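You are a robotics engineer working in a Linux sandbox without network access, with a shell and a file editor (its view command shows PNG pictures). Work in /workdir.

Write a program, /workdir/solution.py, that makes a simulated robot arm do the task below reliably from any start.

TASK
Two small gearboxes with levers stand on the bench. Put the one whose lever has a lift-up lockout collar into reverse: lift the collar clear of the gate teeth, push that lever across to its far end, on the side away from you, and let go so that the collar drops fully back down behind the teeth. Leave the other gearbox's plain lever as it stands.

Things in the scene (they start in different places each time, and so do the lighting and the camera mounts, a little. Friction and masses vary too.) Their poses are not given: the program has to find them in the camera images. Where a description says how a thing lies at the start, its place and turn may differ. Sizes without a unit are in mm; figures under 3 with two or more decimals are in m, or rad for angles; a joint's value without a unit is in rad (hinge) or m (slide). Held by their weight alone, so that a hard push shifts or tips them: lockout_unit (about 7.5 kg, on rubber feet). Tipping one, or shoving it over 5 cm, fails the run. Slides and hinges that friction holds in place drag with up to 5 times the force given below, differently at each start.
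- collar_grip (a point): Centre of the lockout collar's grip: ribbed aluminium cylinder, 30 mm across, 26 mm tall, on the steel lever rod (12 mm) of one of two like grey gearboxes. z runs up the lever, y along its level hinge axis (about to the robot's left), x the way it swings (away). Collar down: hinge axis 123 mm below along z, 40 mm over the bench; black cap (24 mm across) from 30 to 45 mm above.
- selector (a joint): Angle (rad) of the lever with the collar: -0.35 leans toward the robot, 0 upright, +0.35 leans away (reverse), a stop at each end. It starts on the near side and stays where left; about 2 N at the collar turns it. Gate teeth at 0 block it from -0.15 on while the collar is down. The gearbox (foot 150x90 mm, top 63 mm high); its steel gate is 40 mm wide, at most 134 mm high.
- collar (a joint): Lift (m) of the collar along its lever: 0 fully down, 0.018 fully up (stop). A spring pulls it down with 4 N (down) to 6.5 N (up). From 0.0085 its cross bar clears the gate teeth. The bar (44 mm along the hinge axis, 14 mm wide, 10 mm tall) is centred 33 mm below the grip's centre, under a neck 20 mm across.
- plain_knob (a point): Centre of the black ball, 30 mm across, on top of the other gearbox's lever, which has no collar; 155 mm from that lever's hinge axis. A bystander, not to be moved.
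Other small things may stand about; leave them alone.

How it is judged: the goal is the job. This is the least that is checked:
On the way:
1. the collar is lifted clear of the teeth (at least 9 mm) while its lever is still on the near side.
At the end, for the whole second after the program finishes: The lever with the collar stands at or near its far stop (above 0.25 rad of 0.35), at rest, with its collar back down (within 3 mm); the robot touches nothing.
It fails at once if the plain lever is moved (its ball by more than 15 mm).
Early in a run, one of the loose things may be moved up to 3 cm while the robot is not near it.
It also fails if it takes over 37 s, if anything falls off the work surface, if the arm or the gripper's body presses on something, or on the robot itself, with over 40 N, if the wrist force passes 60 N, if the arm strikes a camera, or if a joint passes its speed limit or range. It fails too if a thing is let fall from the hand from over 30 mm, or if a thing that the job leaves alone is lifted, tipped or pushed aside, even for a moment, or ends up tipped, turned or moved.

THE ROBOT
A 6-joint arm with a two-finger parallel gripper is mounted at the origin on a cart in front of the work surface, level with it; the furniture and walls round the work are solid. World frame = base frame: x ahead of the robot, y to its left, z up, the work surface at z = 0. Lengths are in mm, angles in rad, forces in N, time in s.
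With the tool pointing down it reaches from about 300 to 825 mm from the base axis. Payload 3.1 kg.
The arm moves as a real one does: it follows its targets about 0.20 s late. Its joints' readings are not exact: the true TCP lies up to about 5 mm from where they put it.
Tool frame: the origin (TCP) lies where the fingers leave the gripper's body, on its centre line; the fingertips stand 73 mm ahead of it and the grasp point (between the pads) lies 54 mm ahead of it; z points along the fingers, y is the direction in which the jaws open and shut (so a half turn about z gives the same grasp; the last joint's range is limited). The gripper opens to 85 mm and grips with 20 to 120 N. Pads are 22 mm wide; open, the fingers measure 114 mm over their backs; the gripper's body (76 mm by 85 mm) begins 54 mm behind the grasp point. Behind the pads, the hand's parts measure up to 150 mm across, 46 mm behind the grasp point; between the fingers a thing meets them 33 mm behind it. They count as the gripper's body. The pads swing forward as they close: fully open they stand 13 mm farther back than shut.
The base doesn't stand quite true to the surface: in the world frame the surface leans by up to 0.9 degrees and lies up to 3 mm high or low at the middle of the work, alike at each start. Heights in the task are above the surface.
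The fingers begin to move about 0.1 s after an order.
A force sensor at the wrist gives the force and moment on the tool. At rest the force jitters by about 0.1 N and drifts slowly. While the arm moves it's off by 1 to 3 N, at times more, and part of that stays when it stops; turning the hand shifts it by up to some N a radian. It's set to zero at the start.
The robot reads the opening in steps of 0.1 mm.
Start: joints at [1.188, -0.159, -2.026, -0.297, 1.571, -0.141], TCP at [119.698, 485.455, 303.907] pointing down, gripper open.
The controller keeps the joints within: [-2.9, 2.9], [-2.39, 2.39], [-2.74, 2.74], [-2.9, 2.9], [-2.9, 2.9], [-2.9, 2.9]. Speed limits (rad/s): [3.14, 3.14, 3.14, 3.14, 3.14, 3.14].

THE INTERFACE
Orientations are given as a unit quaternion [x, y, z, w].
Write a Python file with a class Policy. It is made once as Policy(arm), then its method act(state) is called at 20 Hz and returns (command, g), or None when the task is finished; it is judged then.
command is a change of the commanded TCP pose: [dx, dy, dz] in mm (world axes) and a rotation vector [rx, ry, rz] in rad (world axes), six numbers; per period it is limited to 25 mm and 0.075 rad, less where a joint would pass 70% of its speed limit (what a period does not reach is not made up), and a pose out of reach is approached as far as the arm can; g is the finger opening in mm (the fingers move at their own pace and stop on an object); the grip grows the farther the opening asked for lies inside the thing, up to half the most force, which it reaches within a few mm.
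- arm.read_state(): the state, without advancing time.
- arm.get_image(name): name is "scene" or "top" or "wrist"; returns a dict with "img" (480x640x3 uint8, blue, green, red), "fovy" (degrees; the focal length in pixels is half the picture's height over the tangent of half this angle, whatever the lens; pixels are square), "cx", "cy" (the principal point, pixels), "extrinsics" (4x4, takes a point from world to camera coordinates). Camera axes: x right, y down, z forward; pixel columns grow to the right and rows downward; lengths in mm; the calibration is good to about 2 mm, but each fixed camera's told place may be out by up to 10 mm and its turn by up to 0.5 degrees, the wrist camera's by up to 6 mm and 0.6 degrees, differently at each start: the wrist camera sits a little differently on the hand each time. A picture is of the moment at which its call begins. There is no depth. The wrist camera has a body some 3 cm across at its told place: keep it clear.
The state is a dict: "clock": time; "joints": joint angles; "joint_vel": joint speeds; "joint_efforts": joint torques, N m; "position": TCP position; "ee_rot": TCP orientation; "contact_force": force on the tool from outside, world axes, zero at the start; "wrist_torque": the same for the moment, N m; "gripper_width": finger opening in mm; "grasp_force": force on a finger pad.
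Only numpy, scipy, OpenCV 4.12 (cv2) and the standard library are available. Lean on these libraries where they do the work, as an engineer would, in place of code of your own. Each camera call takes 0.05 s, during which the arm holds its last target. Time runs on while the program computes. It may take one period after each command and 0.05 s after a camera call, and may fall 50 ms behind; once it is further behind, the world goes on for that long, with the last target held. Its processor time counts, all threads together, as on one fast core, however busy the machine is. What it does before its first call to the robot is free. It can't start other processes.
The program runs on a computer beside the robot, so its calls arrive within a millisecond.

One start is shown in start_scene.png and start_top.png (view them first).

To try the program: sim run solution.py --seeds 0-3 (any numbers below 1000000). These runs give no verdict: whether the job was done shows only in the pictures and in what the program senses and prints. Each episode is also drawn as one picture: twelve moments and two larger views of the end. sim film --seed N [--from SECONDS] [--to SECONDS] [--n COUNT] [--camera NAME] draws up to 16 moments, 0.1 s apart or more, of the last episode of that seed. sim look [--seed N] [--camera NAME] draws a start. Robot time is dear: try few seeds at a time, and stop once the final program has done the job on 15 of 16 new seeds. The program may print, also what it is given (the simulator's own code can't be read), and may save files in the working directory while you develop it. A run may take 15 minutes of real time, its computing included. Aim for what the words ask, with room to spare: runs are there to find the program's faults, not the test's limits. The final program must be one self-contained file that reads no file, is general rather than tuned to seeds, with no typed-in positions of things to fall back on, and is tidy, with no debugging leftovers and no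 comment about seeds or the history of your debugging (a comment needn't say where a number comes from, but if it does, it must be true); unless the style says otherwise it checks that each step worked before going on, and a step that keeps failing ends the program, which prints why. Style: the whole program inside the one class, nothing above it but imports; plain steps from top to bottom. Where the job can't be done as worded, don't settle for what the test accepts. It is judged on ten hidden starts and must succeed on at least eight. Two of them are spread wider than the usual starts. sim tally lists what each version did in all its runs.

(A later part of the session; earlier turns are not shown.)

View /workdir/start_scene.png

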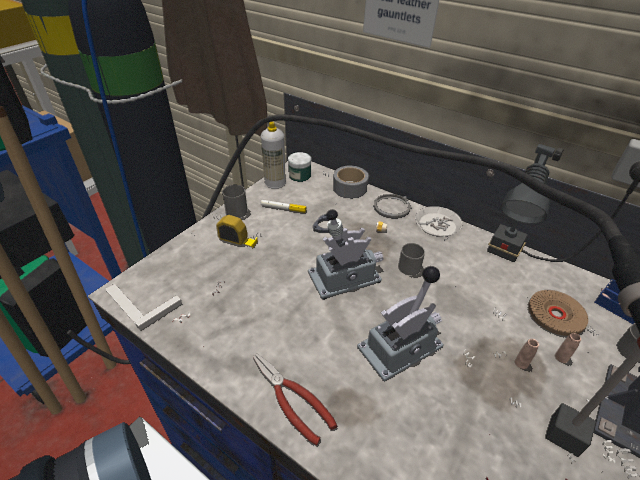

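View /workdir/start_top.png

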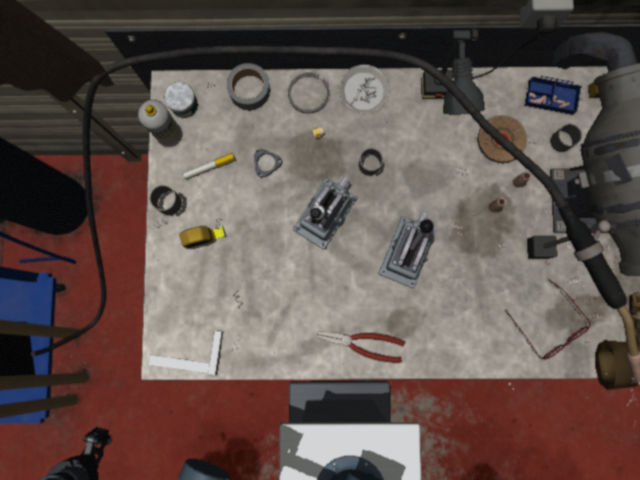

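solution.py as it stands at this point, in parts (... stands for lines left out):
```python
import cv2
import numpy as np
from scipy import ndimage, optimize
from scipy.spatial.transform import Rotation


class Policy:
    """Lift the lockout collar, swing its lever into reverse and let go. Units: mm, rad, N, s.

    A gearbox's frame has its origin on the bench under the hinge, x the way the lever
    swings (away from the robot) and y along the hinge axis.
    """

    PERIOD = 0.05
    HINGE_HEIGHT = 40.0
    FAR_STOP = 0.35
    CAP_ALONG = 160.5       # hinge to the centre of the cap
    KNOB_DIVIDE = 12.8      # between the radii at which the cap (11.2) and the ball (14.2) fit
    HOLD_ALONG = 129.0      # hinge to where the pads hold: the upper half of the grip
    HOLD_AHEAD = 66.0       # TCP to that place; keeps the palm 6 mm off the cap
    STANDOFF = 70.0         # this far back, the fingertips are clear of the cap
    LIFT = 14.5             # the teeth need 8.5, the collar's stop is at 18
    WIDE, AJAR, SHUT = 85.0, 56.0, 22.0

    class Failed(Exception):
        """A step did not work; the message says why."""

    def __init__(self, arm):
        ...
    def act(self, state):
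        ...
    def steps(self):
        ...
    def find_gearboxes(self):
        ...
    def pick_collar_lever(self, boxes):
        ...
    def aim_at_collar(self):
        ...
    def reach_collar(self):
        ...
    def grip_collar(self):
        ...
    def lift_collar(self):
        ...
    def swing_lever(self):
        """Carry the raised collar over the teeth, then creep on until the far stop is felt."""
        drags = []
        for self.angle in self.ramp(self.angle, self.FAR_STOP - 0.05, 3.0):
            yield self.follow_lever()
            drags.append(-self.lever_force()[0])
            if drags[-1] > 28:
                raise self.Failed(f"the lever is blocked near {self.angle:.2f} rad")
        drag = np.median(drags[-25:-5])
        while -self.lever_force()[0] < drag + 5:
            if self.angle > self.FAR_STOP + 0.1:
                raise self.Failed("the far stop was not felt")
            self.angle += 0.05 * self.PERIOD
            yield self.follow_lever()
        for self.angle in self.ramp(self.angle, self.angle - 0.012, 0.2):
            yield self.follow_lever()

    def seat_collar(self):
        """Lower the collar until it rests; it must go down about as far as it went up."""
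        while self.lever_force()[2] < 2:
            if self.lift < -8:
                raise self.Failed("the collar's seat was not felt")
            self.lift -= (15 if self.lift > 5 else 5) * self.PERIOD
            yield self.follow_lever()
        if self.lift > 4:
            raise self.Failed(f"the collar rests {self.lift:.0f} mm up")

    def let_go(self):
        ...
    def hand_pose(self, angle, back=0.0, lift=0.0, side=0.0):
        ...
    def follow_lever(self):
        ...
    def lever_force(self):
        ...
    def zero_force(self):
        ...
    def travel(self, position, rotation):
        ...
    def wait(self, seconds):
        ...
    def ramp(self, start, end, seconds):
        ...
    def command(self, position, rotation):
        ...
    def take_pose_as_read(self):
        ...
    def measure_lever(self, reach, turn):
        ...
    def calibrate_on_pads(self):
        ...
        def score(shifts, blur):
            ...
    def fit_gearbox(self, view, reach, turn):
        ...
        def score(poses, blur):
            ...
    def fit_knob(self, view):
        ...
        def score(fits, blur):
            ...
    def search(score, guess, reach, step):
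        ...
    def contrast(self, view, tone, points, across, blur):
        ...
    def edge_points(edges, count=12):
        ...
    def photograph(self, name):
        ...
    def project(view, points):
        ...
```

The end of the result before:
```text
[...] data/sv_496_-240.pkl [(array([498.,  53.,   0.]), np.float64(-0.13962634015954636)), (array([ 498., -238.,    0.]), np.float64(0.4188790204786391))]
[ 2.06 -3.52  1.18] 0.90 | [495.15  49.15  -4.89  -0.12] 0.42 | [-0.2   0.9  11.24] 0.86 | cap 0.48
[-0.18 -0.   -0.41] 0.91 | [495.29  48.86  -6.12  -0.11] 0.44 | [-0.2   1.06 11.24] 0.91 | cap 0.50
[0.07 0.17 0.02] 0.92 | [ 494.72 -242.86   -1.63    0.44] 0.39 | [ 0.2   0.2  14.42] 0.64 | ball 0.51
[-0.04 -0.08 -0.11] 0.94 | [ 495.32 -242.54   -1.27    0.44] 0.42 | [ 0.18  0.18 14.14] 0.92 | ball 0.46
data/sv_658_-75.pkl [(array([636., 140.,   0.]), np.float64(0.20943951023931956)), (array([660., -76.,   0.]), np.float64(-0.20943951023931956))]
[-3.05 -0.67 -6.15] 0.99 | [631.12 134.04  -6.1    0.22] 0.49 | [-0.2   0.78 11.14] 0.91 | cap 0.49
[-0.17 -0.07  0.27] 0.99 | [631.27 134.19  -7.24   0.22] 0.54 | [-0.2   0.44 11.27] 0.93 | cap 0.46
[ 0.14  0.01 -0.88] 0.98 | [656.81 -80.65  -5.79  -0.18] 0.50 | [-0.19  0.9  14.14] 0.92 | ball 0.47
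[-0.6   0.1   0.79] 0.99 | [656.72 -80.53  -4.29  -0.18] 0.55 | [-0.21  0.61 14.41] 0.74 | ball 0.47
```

```bash
cd /workdir; cat > dev/tail.py <<'E'

import pickle, inspect
class Policy(Base):
    def __init__(s, arm):
        super().__init__(arm); s.rows=[]; s.views=[]; s.phase=None
        np.set_printoptions(precision=2,suppress=True,linewidth=170)
    def search(s,*a,**k):
        r=Base.search(*a,**k); print('  fit',r[0],'%.2f'%r[1]); return r
    def photograph(s,n):
        v=super().photograph(n); s.views.append(dict({k:v[k] for k in('axes','eye','focal','centre')},img=v['colour'].astype(np.uint8),st=s.state)); return v
    def grip_collar(s):
        if TOUCH:
            yield from s.zero_force()
            for back in np.arange(0,-12,-.125):
                yield s.command(*s.hand_pose(s.angle,back))
                if np.linalg.norm(s.lever_force())>2.5: break
            p,R=s.hand_pose(s.angle); print('TOUCH',R.inv().apply(s.state['position']-p),s.lever_force(),s.lean)
            yield from s.travel(p,R)
        yield from super().grip_collar()
    def act(s,st):
        r=super().act(st)
        g=s.commands.gi_yieldfrom; ph=g.__name__ if g else 'end'
        if hasattr(s,'lift'):
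            L=Rotation.from_euler('z',s.yaw); R=Rotation.from_quat(st['ee_rot']); h=L.inv().apply(st['position']+R.apply([0,0,s.HOLD_AHEAD])-s.hinge)
            row=[st['clock'],s.angle,np.arctan2(h[0],h[2]),s.lift,np.hypot(h[0],h[2])-s.HOLD_ALONG,s.side,*s.lever_force(),st['gripper_width'],st['grasp_force']]
            s.rows.append((ph,row,st['joints']))
        else: row=[st['clock']]
        if ph!=s.phase: print(ph,np.array(row)); s.phase=ph
        if r is None:
            J=np.array([x[2] for x in s.rows]) if s.rows else np.zeros((1,6)); print('q',J.min(0),J.max(0))
            n='%d_%d'%tuple(s.foot[:2]); print(n); pickle.dump((s.rows,s.views),open(f'/workdir/data/run_{n}.pkl','wb'))
        return r
E
cat > dev/mk.sh <<'E'
(sed 's/^class Policy:/class Base:/' solution.py; echo "TOUCH=$1"; cat dev/tail.py) > dev/run.py
E
sh dev/mk.sh 1; sim run dev/run.py --seeds 11-12
```

```text
seed 11: ran (25.59 s, 0.94 s of it while the program computed)
  peaks (forces smoothed over 0.04 s; joint_speed as a share of its limit): {'wrist_N': 16.42, 'joint_speed': 0.28}
  printed:
    pick_collar_lever [0.]
      fit [3.89 1.42 0.55] 0.92
      fit [472.49 116.9   -7.12  -0.13] 0.35
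      fit [-0.24  3.04 11.44] 0.88
    aim_at_collar [2.61]
      fit [471.95 117.43  -5.62  -0.13] 0.39
      fit [-0.24  3.03 11.18] 0.94
    reach_collar [ 4.46 -0.24 -0.17  0.   68.09  0.   -2.    1.64  0.58 85.02  0.  ]
    grip_collar [ 7.62 -0.24 -0.24  0.   -0.23  0.    0.02  0.01  0.07 56.03  0.  ]
    TOUCH [-0.14  0.16 11.87] [-0.08  0.   -0.07] 0.19980997079737722
    lift_collar [14.92 -0.24 -0.23  0.09  0.81  0.   -1.44 -0.43  3.1  27.43 58.93]
    swing_lever [16.17 -0.24 -0.24 14.5  14.54  0.   -1.67  0.86 -6.05 27.43 59.45]
    seat_collar [20.87  0.36  0.36 13.75 13.81  0.   -8.76 -0.63 -4.14 27.43 59.53]
    let_go [ 22.32   0.36   0.36   0.75   2.31   0.   -13.66  -0.27   2.71  27.43  60.07]
      fit [474.49 117.47  -3.89  -0.15] 0.26
      fit [ 0.35  3.94 11.17] 0.84
    In reverse: lever at 0.35 rad, collar down.
    end [24.17  0.35  0.42  0.75 67.71  0.    2.07  0.11  1.3  85.02  0.  ]
    q [ 0.03 -0.32 -2.34 -0.64  1.56  0.14] [ 0.13  0.44 -1.19  0.49  1.67  0.26]
    474_117
seed 12: ran (26.16 s, 1.06 s of it while the program computed)
  peaks (forces smoothed over 0.04 s; joint_speed as a share of its limit): {'wrist_N': 22.68, 'joint_speed': 0.25}
  printed:
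    pick_collar_lever [0.]
      fit [-1.83 -0.43 -6.35] 0.99
      fit [630.96 134.18  -7.07   0.22] 0.49
      fit [-0.2   0.64 11.41] 0.93
    aim_at_collar [3.09]
      fit [631.43 133.84  -7.16   0.22] 0.50
      fit [-0.2   0.57 11.59] 0.96
    reach_collar [ 5.02 -0.2  -0.24  0.   70.55  0.    0.92  1.3  -0.2  85.02  0.  ]
    grip_collar [ 8.18 -0.2  -0.2   0.    0.06  0.   -0.03 -0.13 -0.01 56.03  0.  ]
    TOUCH [ 0.1   0.2  11.41] [-0.08  0.19 -0.07] -0.13521277701320036
    lift_collar [15.48 -0.2  -0.2   0.09  0.11  0.   -3.35 -0.63  3.95 27.69 59.08]
    swing_lever [16.73 -0.2  -0.21 14.5  13.38  0.    2.37 -1.1  -5.91 27.69 59.44]
    seat_collar [ 21.18   0.35   0.35  13.75  13.17   0.   -14.48   0.8   -5.56  27.69  59.72]
    let_go [ 22.83   0.35   0.35  -0.25   0.8    0.   -22.82   0.87   2.34  27.69  60.61]
      fit [632.14 133.73  -6.1    0.22] 0.34
      fit [ 0.35  1.26 11.57] 0.96
    In reverse: lever at 0.35 rad, collar down.
    end [24.68  0.35  0.3  -0.25 67.85  0.   -0.57 -0.1   0.25 85.02  0.  ]
    q [ 0.07  0.08 -2.09 -1.15  1.55 -0.14] [ 0.12  0.6  -1.04  0.14  1.62 -0.1 ]
    632_133
seed 11 drawn, picture: /workdir/pics/film_7_11.png
seed 12 drawn, picture: /workdir/pics/film_7_12.png
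2 run
```

View /workdir/pics/film_7_12.png

```bash
cd /workdir; cat > dev/tr.py <<'E'
import pickle,sys,numpy as np
np.set_printoptions(precision=3,suppress=True,linewidth=170)
rows,v=pickle.load(open(f'data/run_{sys.argv[1]}.pkl','rb'))
for ph,r,q in rows[::int(sys.argv[4])]:
    if float(sys.argv[2])<r[0]<float(sys.argv[3]): print(ph[:5],' '.join('%7.3f'%x if i in(1,2) else '%6.2f'%x for i,x in enumerate(r)))
E
python3 dev/tr.py 632_133 14 23.5 2; sim film --seed 12 --from 13.5 --to 24.5 --n 12 --camera wrist
```

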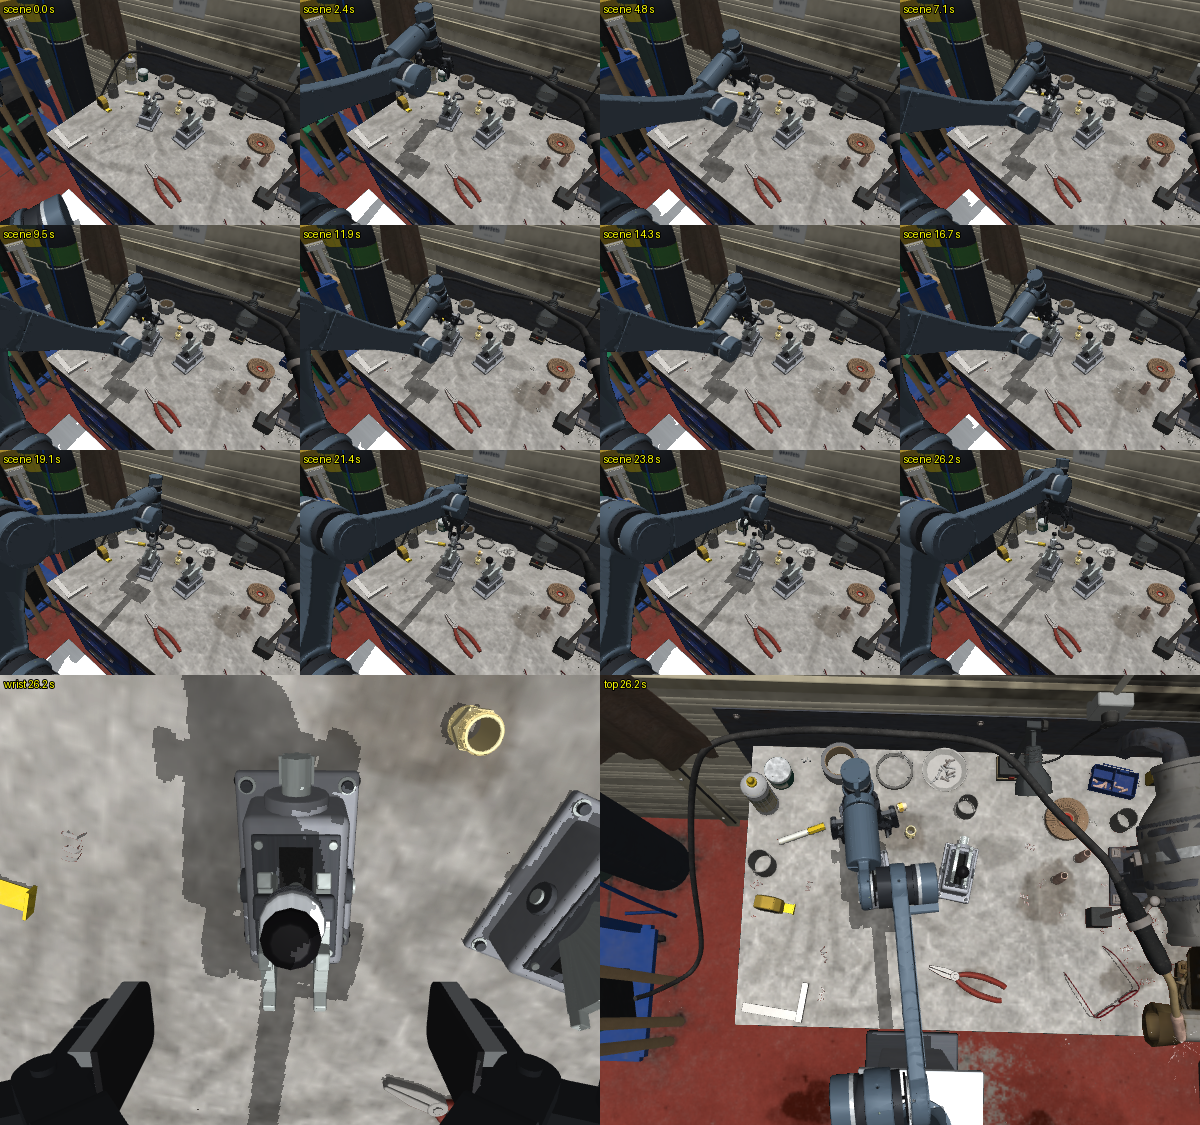

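```text
grip_  14.03  -0.199  -0.197   0.00   0.05   0.00   0.05   0.02  -0.09  56.03   0.00
grip_  14.13  -0.199  -0.198   0.00  -0.01   0.00   0.05  -0.05  -0.03  56.03   0.00
grip_  14.23  -0.199  -0.200   0.00  -0.08   0.00   0.17  -0.02  -0.04  50.18   0.00
grip_  14.33  -0.199  -0.202   0.00  -0.19   0.00  -0.16   0.04  -0.03  39.13   0.00
grip_  14.43  -0.199  -0.203   0.00  -0.20   0.00  -0.00  -0.03  -0.03  37.44   0.00
grip_  14.53  -0.199  -0.203   0.00  -0.22   0.00   0.06   0.26   0.03  35.10   0.00
grip_  14.63  -0.199  -0.204   0.00  -0.23   0.00  -0.12   0.18   0.02  32.50   0.00
grip_  14.73  -0.199  -0.203   0.00  -0.14   0.00  -0.64  -0.56   0.81  29.77   4.71
grip_  14.83  -0.199  -0.203   0.00   0.07   0.00  -2.83  -0.74   3.94  27.95  50.38
grip_  14.93  -0.199  -0.203   0.00   0.12   0.00  -3.50  -0.53   4.02  27.69  59.08
grip_  15.03  -0.199  -0.203   0.00   0.13   0.00  -3.44  -0.60   3.96  27.69  59.08
grip_  15.13  -0.199  -0.203   0.00   0.13   0.00  -3.41  -0.71   3.93  27.69  59.08
grip_  15.23  -0.199  -0.203   0.00   0.12   0.00  -3.38  -0.63   3.99  27.69  59.08
grip_  15.33  -0.199  -0.203   0.00   0.13   0.00  -3.51  -0.64   3.92  27.69  59.08
grip_  15.43  -0.199  -0.203   0.00   0.13   0.00  -3.48  -0.60   3.99  27.69  59.08
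lift_  15.53  -0.199  -0.203   0.35   0.13   0.00  -3.39  -0.60   3.90  27.69  59.15
lift_  15.63  -0.199  -0.203   1.38   0.12   0.00  -3.46  -0.58   3.93  27.69  59.15
lift_  15.73  -0.199  -0.203   2.99   0.13   0.00  -1.49  -0.70   3.60  27.69  59.12
lift_  15.83  -0.199  -0.206   5.01   0.26   0.00   3.31  -1.13  -2.05  27.69  59.20
lift_  15.93  -0.199  -0.209   7.25   0.83   0.00   3.31  -1.42  -4.28  27.69  59.33
lift_  16.03  -0.199  -0.209   9.49   2.83   0.00   2.71  -1.47  -4.48  27.69  59.34
lift_  16.13  -0.199  -0.208  11.51   5.13   0.00   1.90  -1.67  -4.81  27.69  59.36
lift_  16.23  -0.199  -0.208  13.12   7.43   0.00   1.74  -1.63  -5.07  27.69  59.38
lift_  16.33  -0.199  -0.208  14.15   9.54   0.00   1.98  -0.94  -5.26  27.69  59.40
lift_  16.43  -0.199  -0.208  14.50  11.27   0.00   1.87  -1.08  -5.72  27.69  59.42
lift_  16.53  -0.199  -0.208  14.50  12.49   0.00   2.03  -0.80  -5.90  27.69  59.43
lift_  16.63  -0.199  -0.208  14.50  13.12   0.00   2.25  -0.91  -5.95  27.69  59.44
swing  16.73  -0.199  -0.208  14.50  13.38   0.00   2.37  -1.10  -5.91  27.69  59.44
swing  16.83  -0.196  -0.208  14.50  13.48   0.00   2.54  -1.05  -5.82  27.69  59.44
swing  16.93  -0.191  -0.209  14.50  13.43   0.00   3.41  -1.24  -5.36  27.69  59.47
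swing  17.03  -0.183  -0.215  14.50  12.45   0.00   3.42  -1.82  -5.65  27.69  59.49
swing  17.13  -0.172  -0.213  14.50  12.09   0.00  -1.79  -1.19  -5.57  27.69  59.55
swing  17.23  -0.159  -0.204  14.50  12.38   0.00  -2.77  -0.28  -6.18  27.69  59.52
swing  17.33  -0.144  -0.188  14.50  13.54   0.00  -3.31   1.51  -6.22  27.69  59.54
swing  17.43  -0.126  -0.171  14.50  14.86   0.00  -3.74   0.92  -6.21  27.69  59.52
swing  17.53  -0.107  -0.152  14.50  16.22   0.00  -3.77   1.09  -6.21  27.69  59.51
swing  17.63  -0.086  -0.136  14.50  16.29   0.00  -3.87   1.02  -6.59  27.69  59.51
swing  17.73  -0.063  -0.117  14.50  16.31   0.00  -4.02   0.55  -6.62  27.69  59.54
swing  17.83  -0.039  -0.097  14.50  16.34   0.00  -4.25   0.44  -6.44  27.69  59.53
swing  17.93  -0.014  -0.075  14.50  16.30   0.00  -3.73   0.73  -5.37  27.69  59.58
swing  18.03   0.011  -0.052  14.50  16.27   0.00  -3.49   1.09  -6.07  27.69  59.59
swing  18.13   0.037  -0.028  14.50  16.23   0.00  -3.73   0.55  -6.39  27.69  59.59
swing  18.23   0.063  -0.004  14.50  16.20   0.00  -3.19   0.94  -5.74  27.69  59.59
swing  18.33   0.089   0.022  14.50  16.19   0.00  -3.20   1.07  -5.92  27.69  59.60
swing  18.43   0.115   0.047  14.50  16.16   0.00  -3.77   1.29  -5.88  27.69  59.60
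swing  18.53   0.140   0.073  14.50  16.15   0.00  -3.64   1.19  -5.89  27.69  59.60
swing  18.63   0.164   0.098  14.50  16.15   0.00  -3.66   0.97  -6.04  27.69  59.61
swing  18.73   0.186   0.123  14.50  16.15   0.00  -3.66   1.27  -5.76  27.69  59.61
swing  18.83   0.207   0.147  14.50  16.14   0.00  -3.17   1.57  -5.72  27.69  59.61
swing  18.93   0.227   0.169  14.50  16.16   0.00  -3.28   0.97  -5.58  27.69  59.61
swing  19.03   0.244   0.190  14.50  16.15   0.00  -3.52   0.92  -5.87  27.69  59.61
swing  19.13   0.260   0.210  14.50  16.16   0.00  -3.60   1.29  -5.82  27.69  59.61
swing  19.23   0.273   0.228  14.50  16.15   0.00  -3.56   1.24  -5.86  27.69  59.61
swing  19.33   0.283   0.244  14.50  16.15   0.00  -3.26   1.57  -5.46  27.69  59.62
swing  19.43   0.291   0.260  14.50  15.65   0.00  -3.61   1.11  -5.52  27.69  59.57
swing  19.53   0.297   0.273  14.50  14.96   0.00  -3.92   1.18  -5.65  27.69  59.58
swing  19.63   0.300   0.283  14.50  14.54   0.00  -3.81   1.02  -5.40  27.69  59.58
swing  19.73   0.302   0.290  14.50  14.29   0.00  -3.75   0.90  -5.41  27.69  59.58
swing  19.83   0.307   0.294  14.50  14.16   0.00  -3.69   0.87  -5.43  27.69  59.59
swing  19.93   0.312   0.298  14.50  14.12   0.00  -3.86   0.87  -5.40  27.69  59.58
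swing  20.03   0.317   0.303  14.50  14.09   0.00  -3.91   1.31  -5.21  27.69  59.57
swing  20.13   0.322   0.308  14.50  14.06   0.00  -4.05   0.89  -5.28  27.69  59.56
swing  20.23   0.327   0.313  14.50  14.06   0.00  -3.67   0.64  -5.19  27.69  59.55
swing  20.33   0.332   0.318  14.50  14.03   0.00  -3.89   0.69  -5.19  27.69  59.55
swing  20.43   0.337   0.323  14.50  14.02   0.00  -3.93   0.64  -5.16  27.69  59.55
swing  20.53   0.342   0.328  14.50  14.02   0.00  -3.72   0.90  -5.32  27.69  59.55
swing  20.63   0.347   0.333  14.50  14.03   0.00  -3.84   0.60  -5.52  27.69  59.56
swing  20.73   0.352   0.338  14.50  14.02   0.00  -3.86   0.53  -5.31  27.69  59.58
swing  20.83   0.357   0.343  14.50  14.02   0.00  -3.98   0.58  -5.42  27.69  59.59
swing  20.93   0.362   0.346  14.50  13.85   0.00  -7.84   1.16  -5.43  27.69  59.65
swing  21.03   0.356   0.349  14.50  13.46   0.00 -12.40   0.97  -5.17  27.69  59.72
swing  21.13   0.350   0.350  14.50  13.16   0.00 -14.79   0.92  -5.28  27.69  59.74
seat_  21.23   0.350   0.350  13.00  13.18   0.00 -14.54   0.78  -5.48  27.69  59.73
seat_  21.33   0.350   0.351  11.50  12.87   0.00 -17.58   0.80  -4.30  27.69  59.79
seat_  21.43   0.350   0.351  10.00  10.27   0.00 -18.04   1.15  -4.63  27.69  59.81
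seat_  21.53   0.350   0.352   8.50   8.41   0.00 -19.29   0.64  -4.54  27.69  59.84
seat_  21.63   0.350   0.351   7.00   7.02   0.00 -19.73   0.63  -3.97  27.69  59.87
seat_  21.73   0.350   0.351   5.50   5.71   0.00 -19.70   0.63  -3.94  27.69  59.90
seat_  21.83   0.350   0.351   4.50   4.30   0.00 -19.85   0.61  -3.67  27.69  59.92
seat_  21.93   0.350   0.351   4.00   2.93   0.00 -19.72   0.84  -3.29  27.69  59.95
seat_  22.03   0.350   0.351   3.50   1.91   0.00 -19.95   0.82  -3.37  27.69  59.96
seat_  22.13   0.350   0.351   3.00   1.25   0.00 -19.97   0.87  -3.25  27.69  59.97
seat_  22.23   0.350   0.351   2.50   0.92   0.00 -20.42   0.87  -2.68  27.69  60.03
seat_  22.33   0.350   0.352   2.00   0.92   0.00 -21.04   0.85  -1.65  27.69  60.13
seat_  22.43   0.350   0.352   1.50   0.89   0.00 -21.37   0.84  -0.79  27.69  60.25
seat_  22.53   0.350   0.352   1.00   0.87   0.00 -21.59   0.87  -0.11  27.69  60.35
seat_  22.63   0.350   0.352   0.50   0.85   0.00 -22.07   0.94   0.72  27.69  60.44
seat_  22.73   0.350   0.352   0.00   0.82   0.00 -22.37   0.86   1.41  27.69  60.53
let_g  22.83   0.350   0.353  -0.25   0.80   0.00 -22.82   0.87   2.34  27.69  60.61
let_g  22.93   0.350   0.353  -0.25   0.79   0.00 -23.21   0.85   3.10  27.69  60.69
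let_g  23.03   0.350   0.365  -0.25   1.86   0.00   0.10   0.38   1.32  40.95   0.00
let_g  23.13   0.350   0.364  -0.25   0.25   0.00  -0.80   0.43   0.01  55.12   0.00
let_g  23.23   0.350   0.358  -0.25  -1.57   0.00  -0.77   0.07  -0.35  56.03   0.00
let_g  23.33   0.350   0.354  -0.25  -0.77   0.00  -0.69  -0.24   0.67  56.03   0.00
let_g  23.43   0.350   0.351  -0.25  -0.64   0.00  -0.59   0.34   0.20  56.03   0.00
picture: /workdir/pics/part_0_12.png
```

View /workdir/pics/part_0_12.png

```bash
cd /workdir; python3 - <<'E'
s=open('solution.py').read()
a='''        for self.angle in self.ramp(self.angle, self.angle - 0.012, 0.2):
            yield self.follow_lever()
'''
assert a in s
s=s.replace(a,'')
a='''            self.lift -= (15 if self.lift > 5 else 5) * self.PERIOD
'''
s=s.replace(a,a+'''            self.angle -= 0.0002 * max(-self.lever_force()[0] - 5, 0)      # ease off the far stop
''').replace('LIFT = 14.5 ','LIFT = 14.0 ')
open('solution.py','w').write(s)
t=open('dev/tail.py').read()
i=t.index('    def grip_collar');j=t.index('    def act')
t=t[:i]+'''    def reach_collar(s):
        if TOUCH:
            lean=s.lean;s.lean=0;s.opening=0
            yield from s.travel(*s.hand_pose(s.angle,56)); yield from s.wait(.4)
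            yield from s.zero_force()
            for back in np.arange(56,34,-.2):
                yield s.command(*s.hand_pose(s.angle,back))
                if np.linalg.norm(s.lever_force())>2: break
            p,R=s.hand_pose(s.angle); print('TOUCH (expect -46)',R.inv().apply(s.state['position']-p),s.lever_force(),s.state['gripper_width'])
            s.lean=lean
            yield from s.travel(*s.hand_pose(s.angle,65))
            s.opening=56; yield from s.wait(.5)
        yield from super().reach_collar()
'''+t[j:]
open('dev/tail.py','w').write(t)
E
sh dev/mk.sh 1; sim run dev/run.py --seeds 1-3
```

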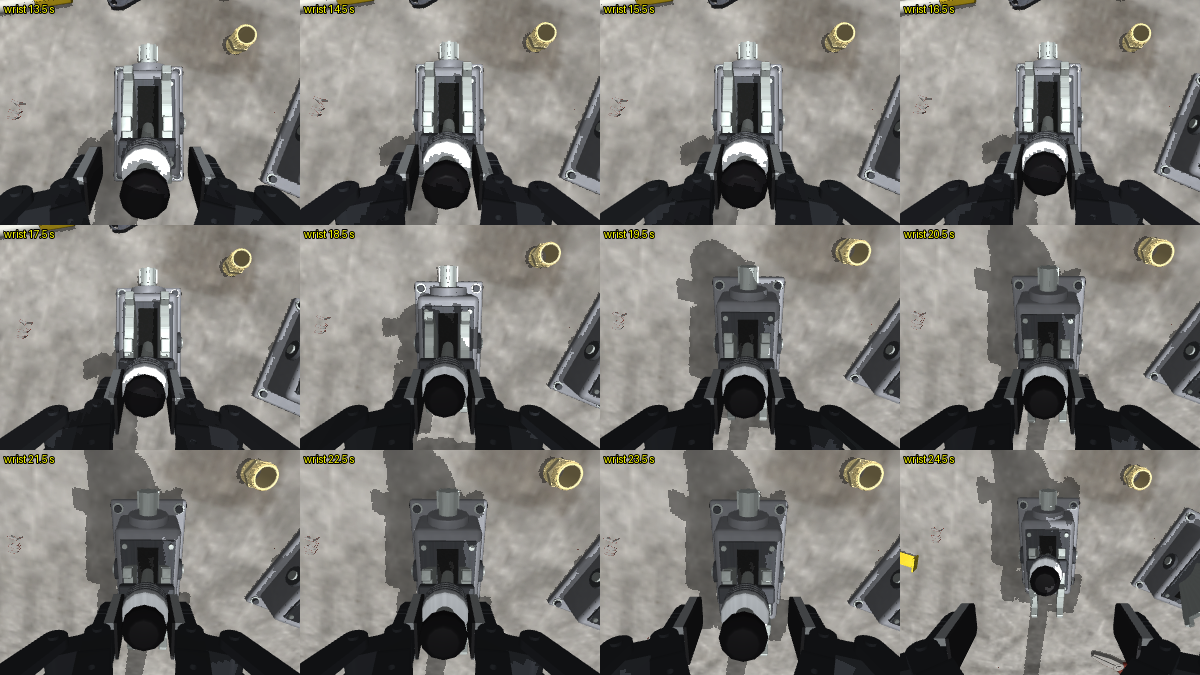

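```text
seed 1: ran (27.62 s, 1.27 s of it while the program computed)
  peaks (forces smoothed over 0.04 s; joint_speed as a share of its limit): {'wrist_N': 20.68, 'joint_speed': 0.34}
  printed:
    pick_collar_lever [0.]
      fit [ 0.92 -3.73 -1.88] 0.95
      fit [568.22 102.53  -6.58  -0.14] 0.36
      fit [ 0.15  1.48 14.45] 0.68
      fit [0.06 0.03 0.06] 0.95
      fit [ 523.37 -237.42   -0.28    0.29] 0.40
      fit [-0.31  0.72 11.34] 0.84
    aim_at_collar [5.71]
      fit [ 523.85 -237.35   -0.67    0.29] 0.33
      fit [-0.32  0.57 11.6 ] 0.89
    reach_collar [7.51]
    TOUCH (expect -46) [  0.14  -0.03 -46.48] [-1.29  1.57  2.88] -0.0
    grip_collar [16.07 -0.32 -0.32  0.   -1.19  0.   -0.3  -0.1  -0.03 56.03  0.  ]
    lift_collar [17.62 -0.32 -0.32  0.09 -0.71 -1.39  0.96 -6.2   5.54 27.56 59.93]
    swing_lever [18.88 -0.32 -0.32 14.    7.5  -4.18  7.42 -8.64 -5.26 27.56 59.37]
    seat_collar [ 23.32   0.37   0.36  13.25   8.57  -2.69 -11.05   4.72  -2.59  27.56  59.56]
    let_go [24.38  0.34  0.35  2.75  0.12 -2.06 -7.82  0.78  2.23 27.56 60.01]
      fit [ 524.81 -237.8     0.1     0.29] 0.21
      fit [ 0.35  0.98 11.59] 0.92
    In reverse: lever at 0.35 rad, collar down.
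    end [26.23  0.35  0.34  2.75 70.79 -2.06  1.65 -0.03  2.28 85.02  0.  ]
    q [-0.75 -0.12 -2.23 -0.88  1.34 -1.02] [-0.39  0.42 -1.31  0.13  1.84 -0.66]
    524_-237
seed 2: ran (24.96 s, 0.96 s of it while the program computed)
  peaks (forces smoothed over 0.04 s; joint_speed as a share of its limit): {'wrist_N': 15.98, 'joint_speed': 0.25}
  printed:
    pick_collar_lever [0.]
      fit [ 3.34  1.35 -0.77] 0.99
      fit [565.63 162.83  -9.24   0.06] 0.44
      fit [-0.27  2.34 11.36] 0.90
    aim_at_collar [2.78]
      fit [565.73 162.67  -6.89   0.06] 0.39
      fit [-0.27  2.37 11.48] 0.96
    reach_collar [4.7]
    TOUCH (expect -46) [  0.22   0.69 -47.35] [-1.9  -0.34  2.53] 0.0
    grip_collar [13.01 -0.27 -0.28  0.   -1.2   0.    0.    0.15  0.   56.03  0.  ]
    lift_collar [14.56 -0.27 -0.27  0.09 -1.1   0.   -2.22 -0.28  4.76 27.69 59.17]
    swing_lever [15.81 -0.27 -0.28 14.   11.33  0.    0.9   1.13 -6.04 27.69 59.42]
    seat_collar [19.91  0.35  0.34 13.25 11.86  0.   -6.48 -0.14 -5.39 27.69 59.56]
    let_go [21.66  0.33  0.34 -0.75 -0.35  0.   -7.02 -0.21  2.53 27.69 60.3 ]
      fit [567.56 162.43  -3.53   0.05] 0.30
      fit [ 0.35  3.33 11.32] 0.96
    In reverse: lever at 0.35 rad, collar down.
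    end [23.51  0.35  0.32 -0.75 63.64  0.    0.12  0.04  0.27 85.02  0.  ]
    q [ 0.14 -0.08 -2.23 -1.04  1.54  0.08] [ 0.19  0.52 -1.14  0.25  1.6   0.13]
    567_162
seed 3: ran (27.34 s, 1.64 s of it while the program computed)
  peaks (forces smoothed over 0.04 s; joint_speed as a share of its limit): {'wrist_N': 16.63, 'joint_speed': 0.32}
  printed:
    pick_collar_lever [0.]
      fit [-0.48  0.84 -4.25] 0.97
      fit [484.63  13.24  -5.78  -0.35] 0.49
      fit [-0.06  0.86 14.48] 0.64
      fit [-0.    0.07 -0.01] 0.98
      fit [ 467.   -241.67    0.45   -0.01] 0.47
      fit [-0.3   0.16 11.3 ] 0.78
    aim_at_collar [5.71]
      fit [ 467.8  -242.1    -1.98   -0.01] 0.48
      fit [-0.31  0.37 11.57] 0.84
    reach_collar [7.53]
    TOUCH (expect -46) [ -0.26   0.02 -47.73] [-2.5   1.25  3.5 ] -0.0
    grip_collar [15.57 -0.31 -0.32  0.   -1.25  0.    0.17 -0.05  0.21 56.03  0.  ]
    lift_collar [17.12 -0.31 -0.32  0.09 -0.96 -0.38 -1.   -2.78  6.4  27.69 59.77]
    swing_lever [18.37 -0.31 -0.35 14.    6.89 -3.08  3.82 -9.94 -4.91 27.69 59.36]
    seat_collar [22.27  0.34  0.33 13.25 10.93 -3.36 -8.44  4.98 -5.94 27.69 59.5 ]
    let_go [24.02  0.31  0.33 -0.75 -0.27 -1.95 -7.47  3.85  2.43 27.69 60.32]
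      fit [ 468.72 -242.65    1.25   -0.02] 0.28
      fit [ 0.35  1.   11.48] 0.91
    In reverse: lever at 0.35 rad, collar down.
    end [25.87  0.35  0.35 -0.75 63.86 -1.95  0.13 -0.08 -0.75 85.02  0.  ]
    q [-0.75 -0.29 -2.37 -0.85  1.38 -0.73] [-0.48  0.36 -1.34  0.24  1.72 -0.44]
    468_-242
seed 1 drawn, picture: /workdir/pics/film_10_1.png
seed 2 drawn, picture: /workdir/pics/film_10_2.png
seed 3 drawn, picture: /workdir/pics/film_10_3.png
3 run
```

```bash
cd /workdir; python3 dev/tr.py 524_-237 16.5 24.6 2; echo; python3 dev/tr.py 468_-242 16.5 21 2; python3 -c "
import pickle,numpy as np
np.set_printoptions(precision=4,suppress=True)
rows,v=pickle.load(open('data/run_468_-242.pkl','rb'))
for ph,r,q in rows[::2]:
    if 17<r[0]<19.3: print('%.2f'%r[0],q)"
```

```text
grip_  16.52  -0.317  -0.316   0.00  -1.35   0.00   0.03  -0.03  -0.09  38.35   0.00
grip_  16.62  -0.317  -0.316   0.00  -1.37   0.00   0.05  -0.01  -0.02  36.27   0.00
grip_  16.73  -0.317  -0.316   0.00  -1.36   0.00   0.01   0.04   0.02  33.80   0.00
grip_  16.82  -0.317  -0.317   0.00  -0.98  -0.08   1.94  -5.99  -2.59  31.07   3.02
grip_  16.93  -0.317  -0.317   0.00  -0.70  -0.28   2.72  -8.95  -3.40  28.73  26.33
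grip_  17.02  -0.317  -0.317   0.00  -0.59  -0.47   1.61  -8.01  -0.16  27.56  59.33
grip_  17.12  -0.317  -0.317   0.00  -0.59  -0.65   1.69  -7.92  -0.32  27.56  59.31
grip_  17.23  -0.317  -0.317   0.00  -0.60  -0.82   1.40  -7.65   0.45  27.56  59.33
grip_  17.32  -0.317  -0.317   0.00  -0.65  -0.98   1.26  -7.07   2.63  27.56  59.61
grip_  17.43  -0.317  -0.317   0.00  -0.68  -1.12   1.14  -6.80   3.64  27.56  59.74
grip_  17.52  -0.317  -0.317   0.00  -0.69  -1.26   1.18  -6.55   4.67  27.56  59.85
lift_  17.62  -0.317  -0.317   0.09  -0.71  -1.39   0.96  -6.20   5.54  27.56  59.93
lift_  17.73  -0.317  -0.317   0.76  -0.72  -1.51   0.93  -5.96   6.16  27.56  60.00
lift_  17.82  -0.317  -0.317   2.05  -0.72  -1.63   0.92  -6.03   6.08  27.56  60.00
lift_  17.93  -0.317  -0.317   3.82  -0.73  -1.75   0.91  -6.06   6.14  27.56  60.00
lift_  18.02  -0.317  -0.317   5.90  -0.73  -1.88   1.27  -6.19   6.65  27.56  60.02
lift_  18.12  -0.317  -0.318   8.10  -0.56  -2.14   5.61 -12.41  -1.65  27.56  59.32
lift_  18.23  -0.317  -0.319  10.18   0.57  -2.49   7.23 -13.32  -3.87  27.56  59.30
lift_  18.32  -0.317  -0.320  11.95   2.31  -2.81   7.73 -12.53  -4.43  27.56  59.31
lift_  18.43  -0.317  -0.320  13.24   4.02  -3.11   7.51 -11.73  -4.60  27.56  59.33
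lift_  18.52  -0.317  -0.321  13.91   5.52  -3.38   7.40 -10.83  -4.68  27.56  59.34
lift_  18.62  -0.317  -0.321  14.00   6.65  -3.64   7.31 -10.31  -5.17  27.56  59.35
lift_  18.73  -0.317  -0.322  14.00   7.30  -3.87   7.44  -9.64  -5.16  27.56  59.36
lift_  18.82  -0.317  -0.322  14.00   7.49  -4.08   7.53  -8.95  -5.26  27.56  59.36
swing  18.93  -0.316  -0.322  14.00   7.52  -4.28   7.49  -8.32  -5.28  27.56  59.37
swing  19.02  -0.311  -0.322  14.00   7.56  -4.46   6.99  -7.77  -5.16  27.56  59.37
swing  19.12  -0.302  -0.322  14.00   7.62  -4.61   5.66  -6.82  -5.37  27.56  59.38
swing  19.23  -0.291  -0.321  14.00   7.77  -4.70   5.03  -4.11  -5.22  27.56  59.40
swing  19.32  -0.276  -0.320  14.00   7.86  -4.73   2.27  -2.53  -5.33  27.56  59.42
swing  19.43  -0.258  -0.318  14.00   8.14  -4.73  -3.05   1.26  -5.63  27.56  59.41
swing  19.52  -0.238  -0.306  14.00   8.34  -4.69  -6.29   3.79  -6.20  27.56  59.42
swing  19.62  -0.215  -0.285  14.00   8.74  -4.60  -6.42   5.13  -5.45  27.56  59.41
swing  19.73  -0.190  -0.265  14.00   8.71  -4.51  -6.24   5.04  -5.46  27.56  59.41
swing  19.82  -0.163  -0.243  14.00   8.65  -4.43  -5.54   4.54  -5.38  27.56  59.46
swing  19.93  -0.134  -0.218  14.00   8.59  -4.35  -6.10   4.74  -5.64  27.56  59.49
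swing  20.02  -0.104  -0.191  14.00   8.54  -4.26  -6.05   4.97  -5.53  27.56  59.51
swing  20.12  -0.073  -0.162  14.00   8.48  -4.17  -6.04   5.20  -4.92  27.56  59.51
swing  20.23  -0.041  -0.132  14.00   8.43  -4.07  -5.37   5.35  -4.78  27.56  59.51
swing  20.32  -0.009  -0.100  14.00   8.38  -3.99  -5.50   4.47  -4.98  27.56  59.51
swing  20.43   0.024  -0.068  14.00   8.40  -3.91  -4.94   4.99  -5.13  27.56  59.51
swing  20.52   0.056  -0.035  14.00   8.44  -3.83  -5.44   4.89  -4.18  27.56  59.50
swing  20.62   0.087  -0.002  14.00   8.41  -3.77  -6.01   3.77  -4.56  27.56  59.50
swing  20.73   0.117   0.032  14.00   8.48  -3.70  -5.55   4.19  -3.77  27.56  59.53
swing  20.82   0.146   0.064  14.00   8.55  -3.62  -5.84   4.37  -3.50  27.56  59.53
swing  20.93   0.173   0.096  14.00   8.58  -3.57  -5.49   3.88  -3.84  27.56  59.52
swing  21.02   0.198   0.125  14.00   8.53  -3.50  -5.16   4.23  -3.80  27.56  59.50
swing  21.12   0.221   0.154  14.00   8.52  -3.44  -5.21   4.27  -3.61  27.56  59.49
swing  21.23   0.241   0.180  14.00   8.55  -3.38  -5.52   3.74  -4.32  27.56  59.49
swing  21.32   0.259   0.205  14.00   8.57  -3.33  -5.28   3.62  -3.80  27.56  59.48
swing  21.43   0.273   0.226  14.00   8.59  -3.29  -5.19   3.45  -3.44  27.56  59.48
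swing  21.52   0.285   0.245  14.00   8.61  -3.24  -5.41   3.53  -3.62  27.56  59.47
swing  21.62   0.293   0.261  14.00   8.63  -3.21  -5.39   3.07  -3.71  27.56  59.47
swing  21.73   0.298   0.275  14.00   8.66  -3.17  -5.47   2.89  -2.82  27.56  59.47
swing  21.82   0.300   0.284  14.00   8.71  -3.14  -5.29   3.22  -2.86  27.56  59.47
swing  21.93   0.305   0.291  14.00   8.72  -3.11  -5.36   3.01  -3.37  27.56  59.47
swing  22.02   0.310   0.295  14.00   8.77  -3.08  -5.37   3.12  -3.29  27.56  59.48
swing  22.12   0.315   0.300  14.00   8.78  -3.05  -5.11   3.12  -3.34  27.56  59.47
swing  22.23   0.320   0.304  14.00   8.81  -3.01  -5.09   2.89  -3.09  27.56  59.46
swing  22.32   0.325   0.309  14.00   8.82  -2.99  -5.17   2.97  -3.21  27.56  59.46
swing  22.43   0.330   0.315  14.00   8.83  -2.96  -5.16   2.80  -3.15  27.56  59.46
swing  22.52   0.335   0.320  14.00   8.86  -2.94  -5.40   2.77  -2.96  27.56  59.47
swing  22.62   0.340   0.325  14.00   8.87  -2.91  -5.47   2.87  -2.99  27.56  59.47
swing  22.73   0.345   0.330  14.00   8.89  -2.89  -5.15   2.57  -2.96  27.56  59.47
swing  22.82   0.350   0.335  14.00   8.92  -2.87  -5.14   2.72  -2.86  27.56  59.47
swing  22.93   0.355   0.340  14.00   8.92  -2.84  -5.13   2.81  -2.78  27.56  59.47
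swing  23.02   0.360   0.345  14.00   8.94  -2.82  -5.27   2.78  -2.95  27.56  59.47
swing  23.12   0.365   0.351  14.00   8.95  -2.79  -5.30   2.76  -3.23  27.56  59.47
swing  23.23   0.370   0.354  14.00   8.93  -2.76  -7.59   3.49  -2.43  27.56  59.51
seat_  23.32   0.371   0.355  13.25   8.57  -2.69 -11.05   4.72  -2.59  27.56  59.56
seat_  23.43   0.368   0.357  11.75   8.17  -2.58 -13.59   5.74  -2.42  27.56  59.56
seat_  23.52   0.364   0.357  10.25   7.55  -2.47 -14.03   5.85  -2.57  27.56  59.57
seat_  23.62   0.361   0.357   8.75   7.66  -2.35 -14.23   5.97  -2.19  27.56  59.53
seat_  23.73   0.356   0.359   7.25   6.79  -2.21 -17.27   6.67  -1.82  27.56  59.55
seat_  23.82   0.351   0.359   5.75   3.69  -2.13 -18.26   3.98  -1.31  27.56  59.58
seat_  23.93   0.346   0.358   4.75   1.83  -2.08 -16.08   3.49  -1.12  27.56  59.63
seat_  24.02   0.343   0.357   4.25   0.71  -2.06 -13.15   2.61  -0.98  27.56  59.68
seat_  24.12   0.340   0.356   3.75   0.19  -2.06 -11.26   1.48  -0.23  27.56  59.74
seat_  24.23   0.338   0.355   3.25   0.15  -2.06  -9.65   1.32   1.08  27.56  59.88
seat_  24.32   0.337   0.355   2.75   0.13  -2.06  -8.28   0.80   1.91  27.56  59.97
let_g  24.43   0.337   0.354   2.75   0.10  -2.06  -7.38   0.67   2.58  27.56  60.05
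let_g  24.52   0.337   0.367   2.75  -0.08  -2.06   2.60  -2.05   2.00  33.54   0.00

grip_  16.52  -0.313  -0.322   0.00  -0.90  -0.14  -0.64  -3.50   3.56  27.69  59.50
grip_  16.62  -0.313  -0.322   0.00  -0.90  -0.18  -0.56  -3.39   3.52  27.69  59.49
grip_  16.72  -0.313  -0.322   0.00  -0.90  -0.22  -0.52  -3.46   3.39  27.69  59.49
grip_  16.82  -0.313  -0.322   0.00  -0.90  -0.27  -0.61  -3.49   3.46  27.69  59.49
grip_  16.92  -0.313  -0.322   0.00  -0.90  -0.31  -0.60  -3.42   3.43  27.69  59.49
grip_  17.02  -0.313  -0.322   0.00  -0.91  -0.35  -0.71  -3.21   4.27  27.69  59.50
lift_  17.12  -0.313  -0.322   0.09  -0.96  -0.38  -1.00  -2.78   6.40  27.69  59.77
lift_  17.22  -0.313  -0.322   0.76  -0.98  -0.40  -1.10  -2.67   6.73  27.69  59.80
lift_  17.32  -0.313  -0.322   2.05  -0.97  -0.42  -1.06  -2.63   6.66  27.69  59.80
lift_  17.42  -0.313  -0.322   3.82  -0.98  -0.44  -1.05  -2.68   6.74  27.69  59.80
lift_  17.52  -0.313  -0.323   5.90  -0.91  -0.50   2.13  -5.06   3.86  27.69  59.64
lift_  17.62  -0.313  -0.331   8.10  -0.74  -0.70   2.80 -10.08  -2.95  27.69  59.22
lift_  17.72  -0.313  -0.335  10.18   0.36  -1.02   3.61 -13.29  -3.72  27.69  59.34
lift_  17.82  -0.313  -0.340  11.95   1.83  -1.38   3.44 -13.92  -4.13  27.69  59.36
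lift_  17.92  -0.313  -0.346  13.24   3.28  -1.75   3.67 -14.41  -4.46  27.69  59.37
lift_  18.02  -0.313  -0.346  13.91   4.80  -2.10   3.54 -13.46  -4.53  27.69  59.36
lift_  18.12  -0.313  -0.347  14.00   6.00  -2.41   3.56 -12.24  -4.76  27.69  59.35
lift_  18.22  -0.313  -0.347  14.00   6.65  -2.70   3.95 -11.39  -4.89  27.69  59.35
lift_  18.32  -0.313  -0.347  14.00   6.88  -2.96   3.92 -10.32  -4.92  27.69  59.35
swing  18.42  -0.312  -0.348  14.00   6.89  -3.19   3.80  -9.62  -4.93  27.69  59.36
swing  18.52  -0.307  -0.348  14.00   6.93  -3.41   3.61  -9.12  -4.96  27.69  59.36
swing  18.62  -0.298  -0.347  14.00   7.01  -3.60   2.12  -8.08  -5.14  27.69  59.36
swing  18.72  -0.287  -0.346  14.00   7.20  -3.75  -0.99  -6.61  -5.40  27.69  59.40
swing  18.82  -0.272  -0.340  14.00   7.64  -3.81  -0.93  -3.51  -5.50  27.69  59.43
swing  18.92  -0.255  -0.323  14.00   8.44  -3.81  -1.16  -0.55  -5.35  27.69  59.41
swing  19.02  -0.235  -0.301  14.00   9.32  -3.81  -2.00   1.91  -5.70  27.69  59.41
swing  19.12  -0.212  -0.276  14.00  10.07  -3.81  -2.35   1.58  -5.78  27.69  59.42
swing  19.22  -0.187  -0.251  14.00  10.62  -3.81  -2.58   1.78  -6.03  27.69  59.43
swing  19.32  -0.160  -0.225  14.00  10.99  -3.81  -2.39   1.73  -6.33  27.69  59.43
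swing  19.42  -0.131  -0.200  14.00  11.03  -3.81  -2.84   1.90  -5.56  27.69  59.47
swing  19.52  -0.102  -0.174  14.00  10.99  -3.81  -2.47   1.99  -5.86  27.69  59.48
swing  19.62  -0.071  -0.146  14.00  10.94  -3.79  -2.60   2.20  -5.67  27.69  59.48
swing  19.72  -0.039  -0.116  14.00  10.89  -3.78  -2.69   2.37  -5.82  27.69  59.48
swing  19.82  -0.007  -0.085  14.00  10.84  -3.78  -2.12   1.27  -5.42  27.69  59.48
swing  19.92   0.025  -0.053  14.00  10.81  -3.77  -3.50   1.80  -5.63  27.69  59.48
swing  20.02   0.057  -0.021  14.00  10.79  -3.77  -2.97   2.11  -5.86  27.69  59.48
swing  20.12   0.088   0.012  14.00  10.76  -3.77  -2.78   1.59  -6.43  27.69  59.47
swing  20.22   0.118   0.044  14.00  10.75  -3.76  -2.68   2.33  -6.39  27.69  59.46
swing  20.32   0.147   0.076  14.00  10.75  -3.76  -3.01   2.42  -6.33  27.69  59.45
swing  20.42   0.174   0.106  14.00  10.74  -3.76  -2.72   1.54  -6.30  27.69  59.45
swing  20.52   0.199   0.136  14.00  10.73  -3.76  -2.93   1.69  -5.61  27.69  59.49
swing  20.62   0.221   0.164  14.00  10.71  -3.76  -2.65   2.09  -5.98  27.69  59.49
swing  20.72   0.241   0.190  14.00  10.70  -3.76  -3.43   1.80  -6.28  27.69  59.50
swing  20.82   0.259   0.213  14.00  10.69  -3.76  -2.83   1.93  -6.04  27.69  59.50
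swing  20.92   0.273   0.235  14.00  10.67  -3.75  -2.83   2.27  -5.52  27.69  59.53
17.02 [-0.7244 -0.1142 -2.3661 -0.8474  1.7126 -0.7034]
17.12 [-0.7245 -0.114  -2.3659 -0.8475  1.7126 -0.7034]
17.22 [-0.7245 -0.1139 -2.3659 -0.8475  1.7126 -0.7034]
17.32 [-0.7245 -0.1139 -2.3659 -0.8475  1.7126 -0.7034]
17.42 [-0.7245 -0.1139 -2.3659 -0.8475  1.7126 -0.7034]
17.52 [-0.7245 -0.1148 -2.3657 -0.8454  1.7126 -0.7034]
17.62 [-0.7249 -0.118  -2.3659 -0.8388  1.7116 -0.7034]
17.72 [-0.7254 -0.1233 -2.3658 -0.8316  1.711  -0.7039]
17.82 [-0.7268 -0.1297 -2.3658 -0.8236  1.7109 -0.7055]
17.92 [-0.7282 -0.1361 -2.3657 -0.8157  1.7108 -0.7075]
18.02 [-0.7294 -0.1414 -2.3645 -0.8083  1.7111 -0.7088]
18.12 [-0.7302 -0.1454 -2.3634 -0.8025  1.7114 -0.71  ]
18.22 [-0.7308 -0.1476 -2.3625 -0.7988  1.7116 -0.711 ]
18.32 [-0.7312 -0.1483 -2.362  -0.797   1.7118 -0.7117]
18.42 [-0.7315 -0.1484 -2.3617 -0.7961  1.712  -0.7122]
18.52 [-0.7316 -0.1483 -2.3612 -0.7952  1.712  -0.7126]
18.62 [-0.7316 -0.1483 -2.3594 -0.792   1.7119 -0.7126]
18.72 [-0.7316 -0.1482 -2.3556 -0.7848  1.7117 -0.7127]
18.82 [-0.7296 -0.1472 -2.3482 -0.7737  1.7082 -0.7125]
18.92 [-0.7241 -0.1436 -2.3342 -0.7572  1.7016 -0.7074]
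19.02 [-0.7164 -0.1382 -2.3164 -0.7371  1.6922 -0.7012]
19.12 [-0.7063 -0.1309 -2.2956 -0.7139  1.6796 -0.6934]
19.22 [-0.6958 -0.1216 -2.272  -0.6871  1.666  -0.6839]
```

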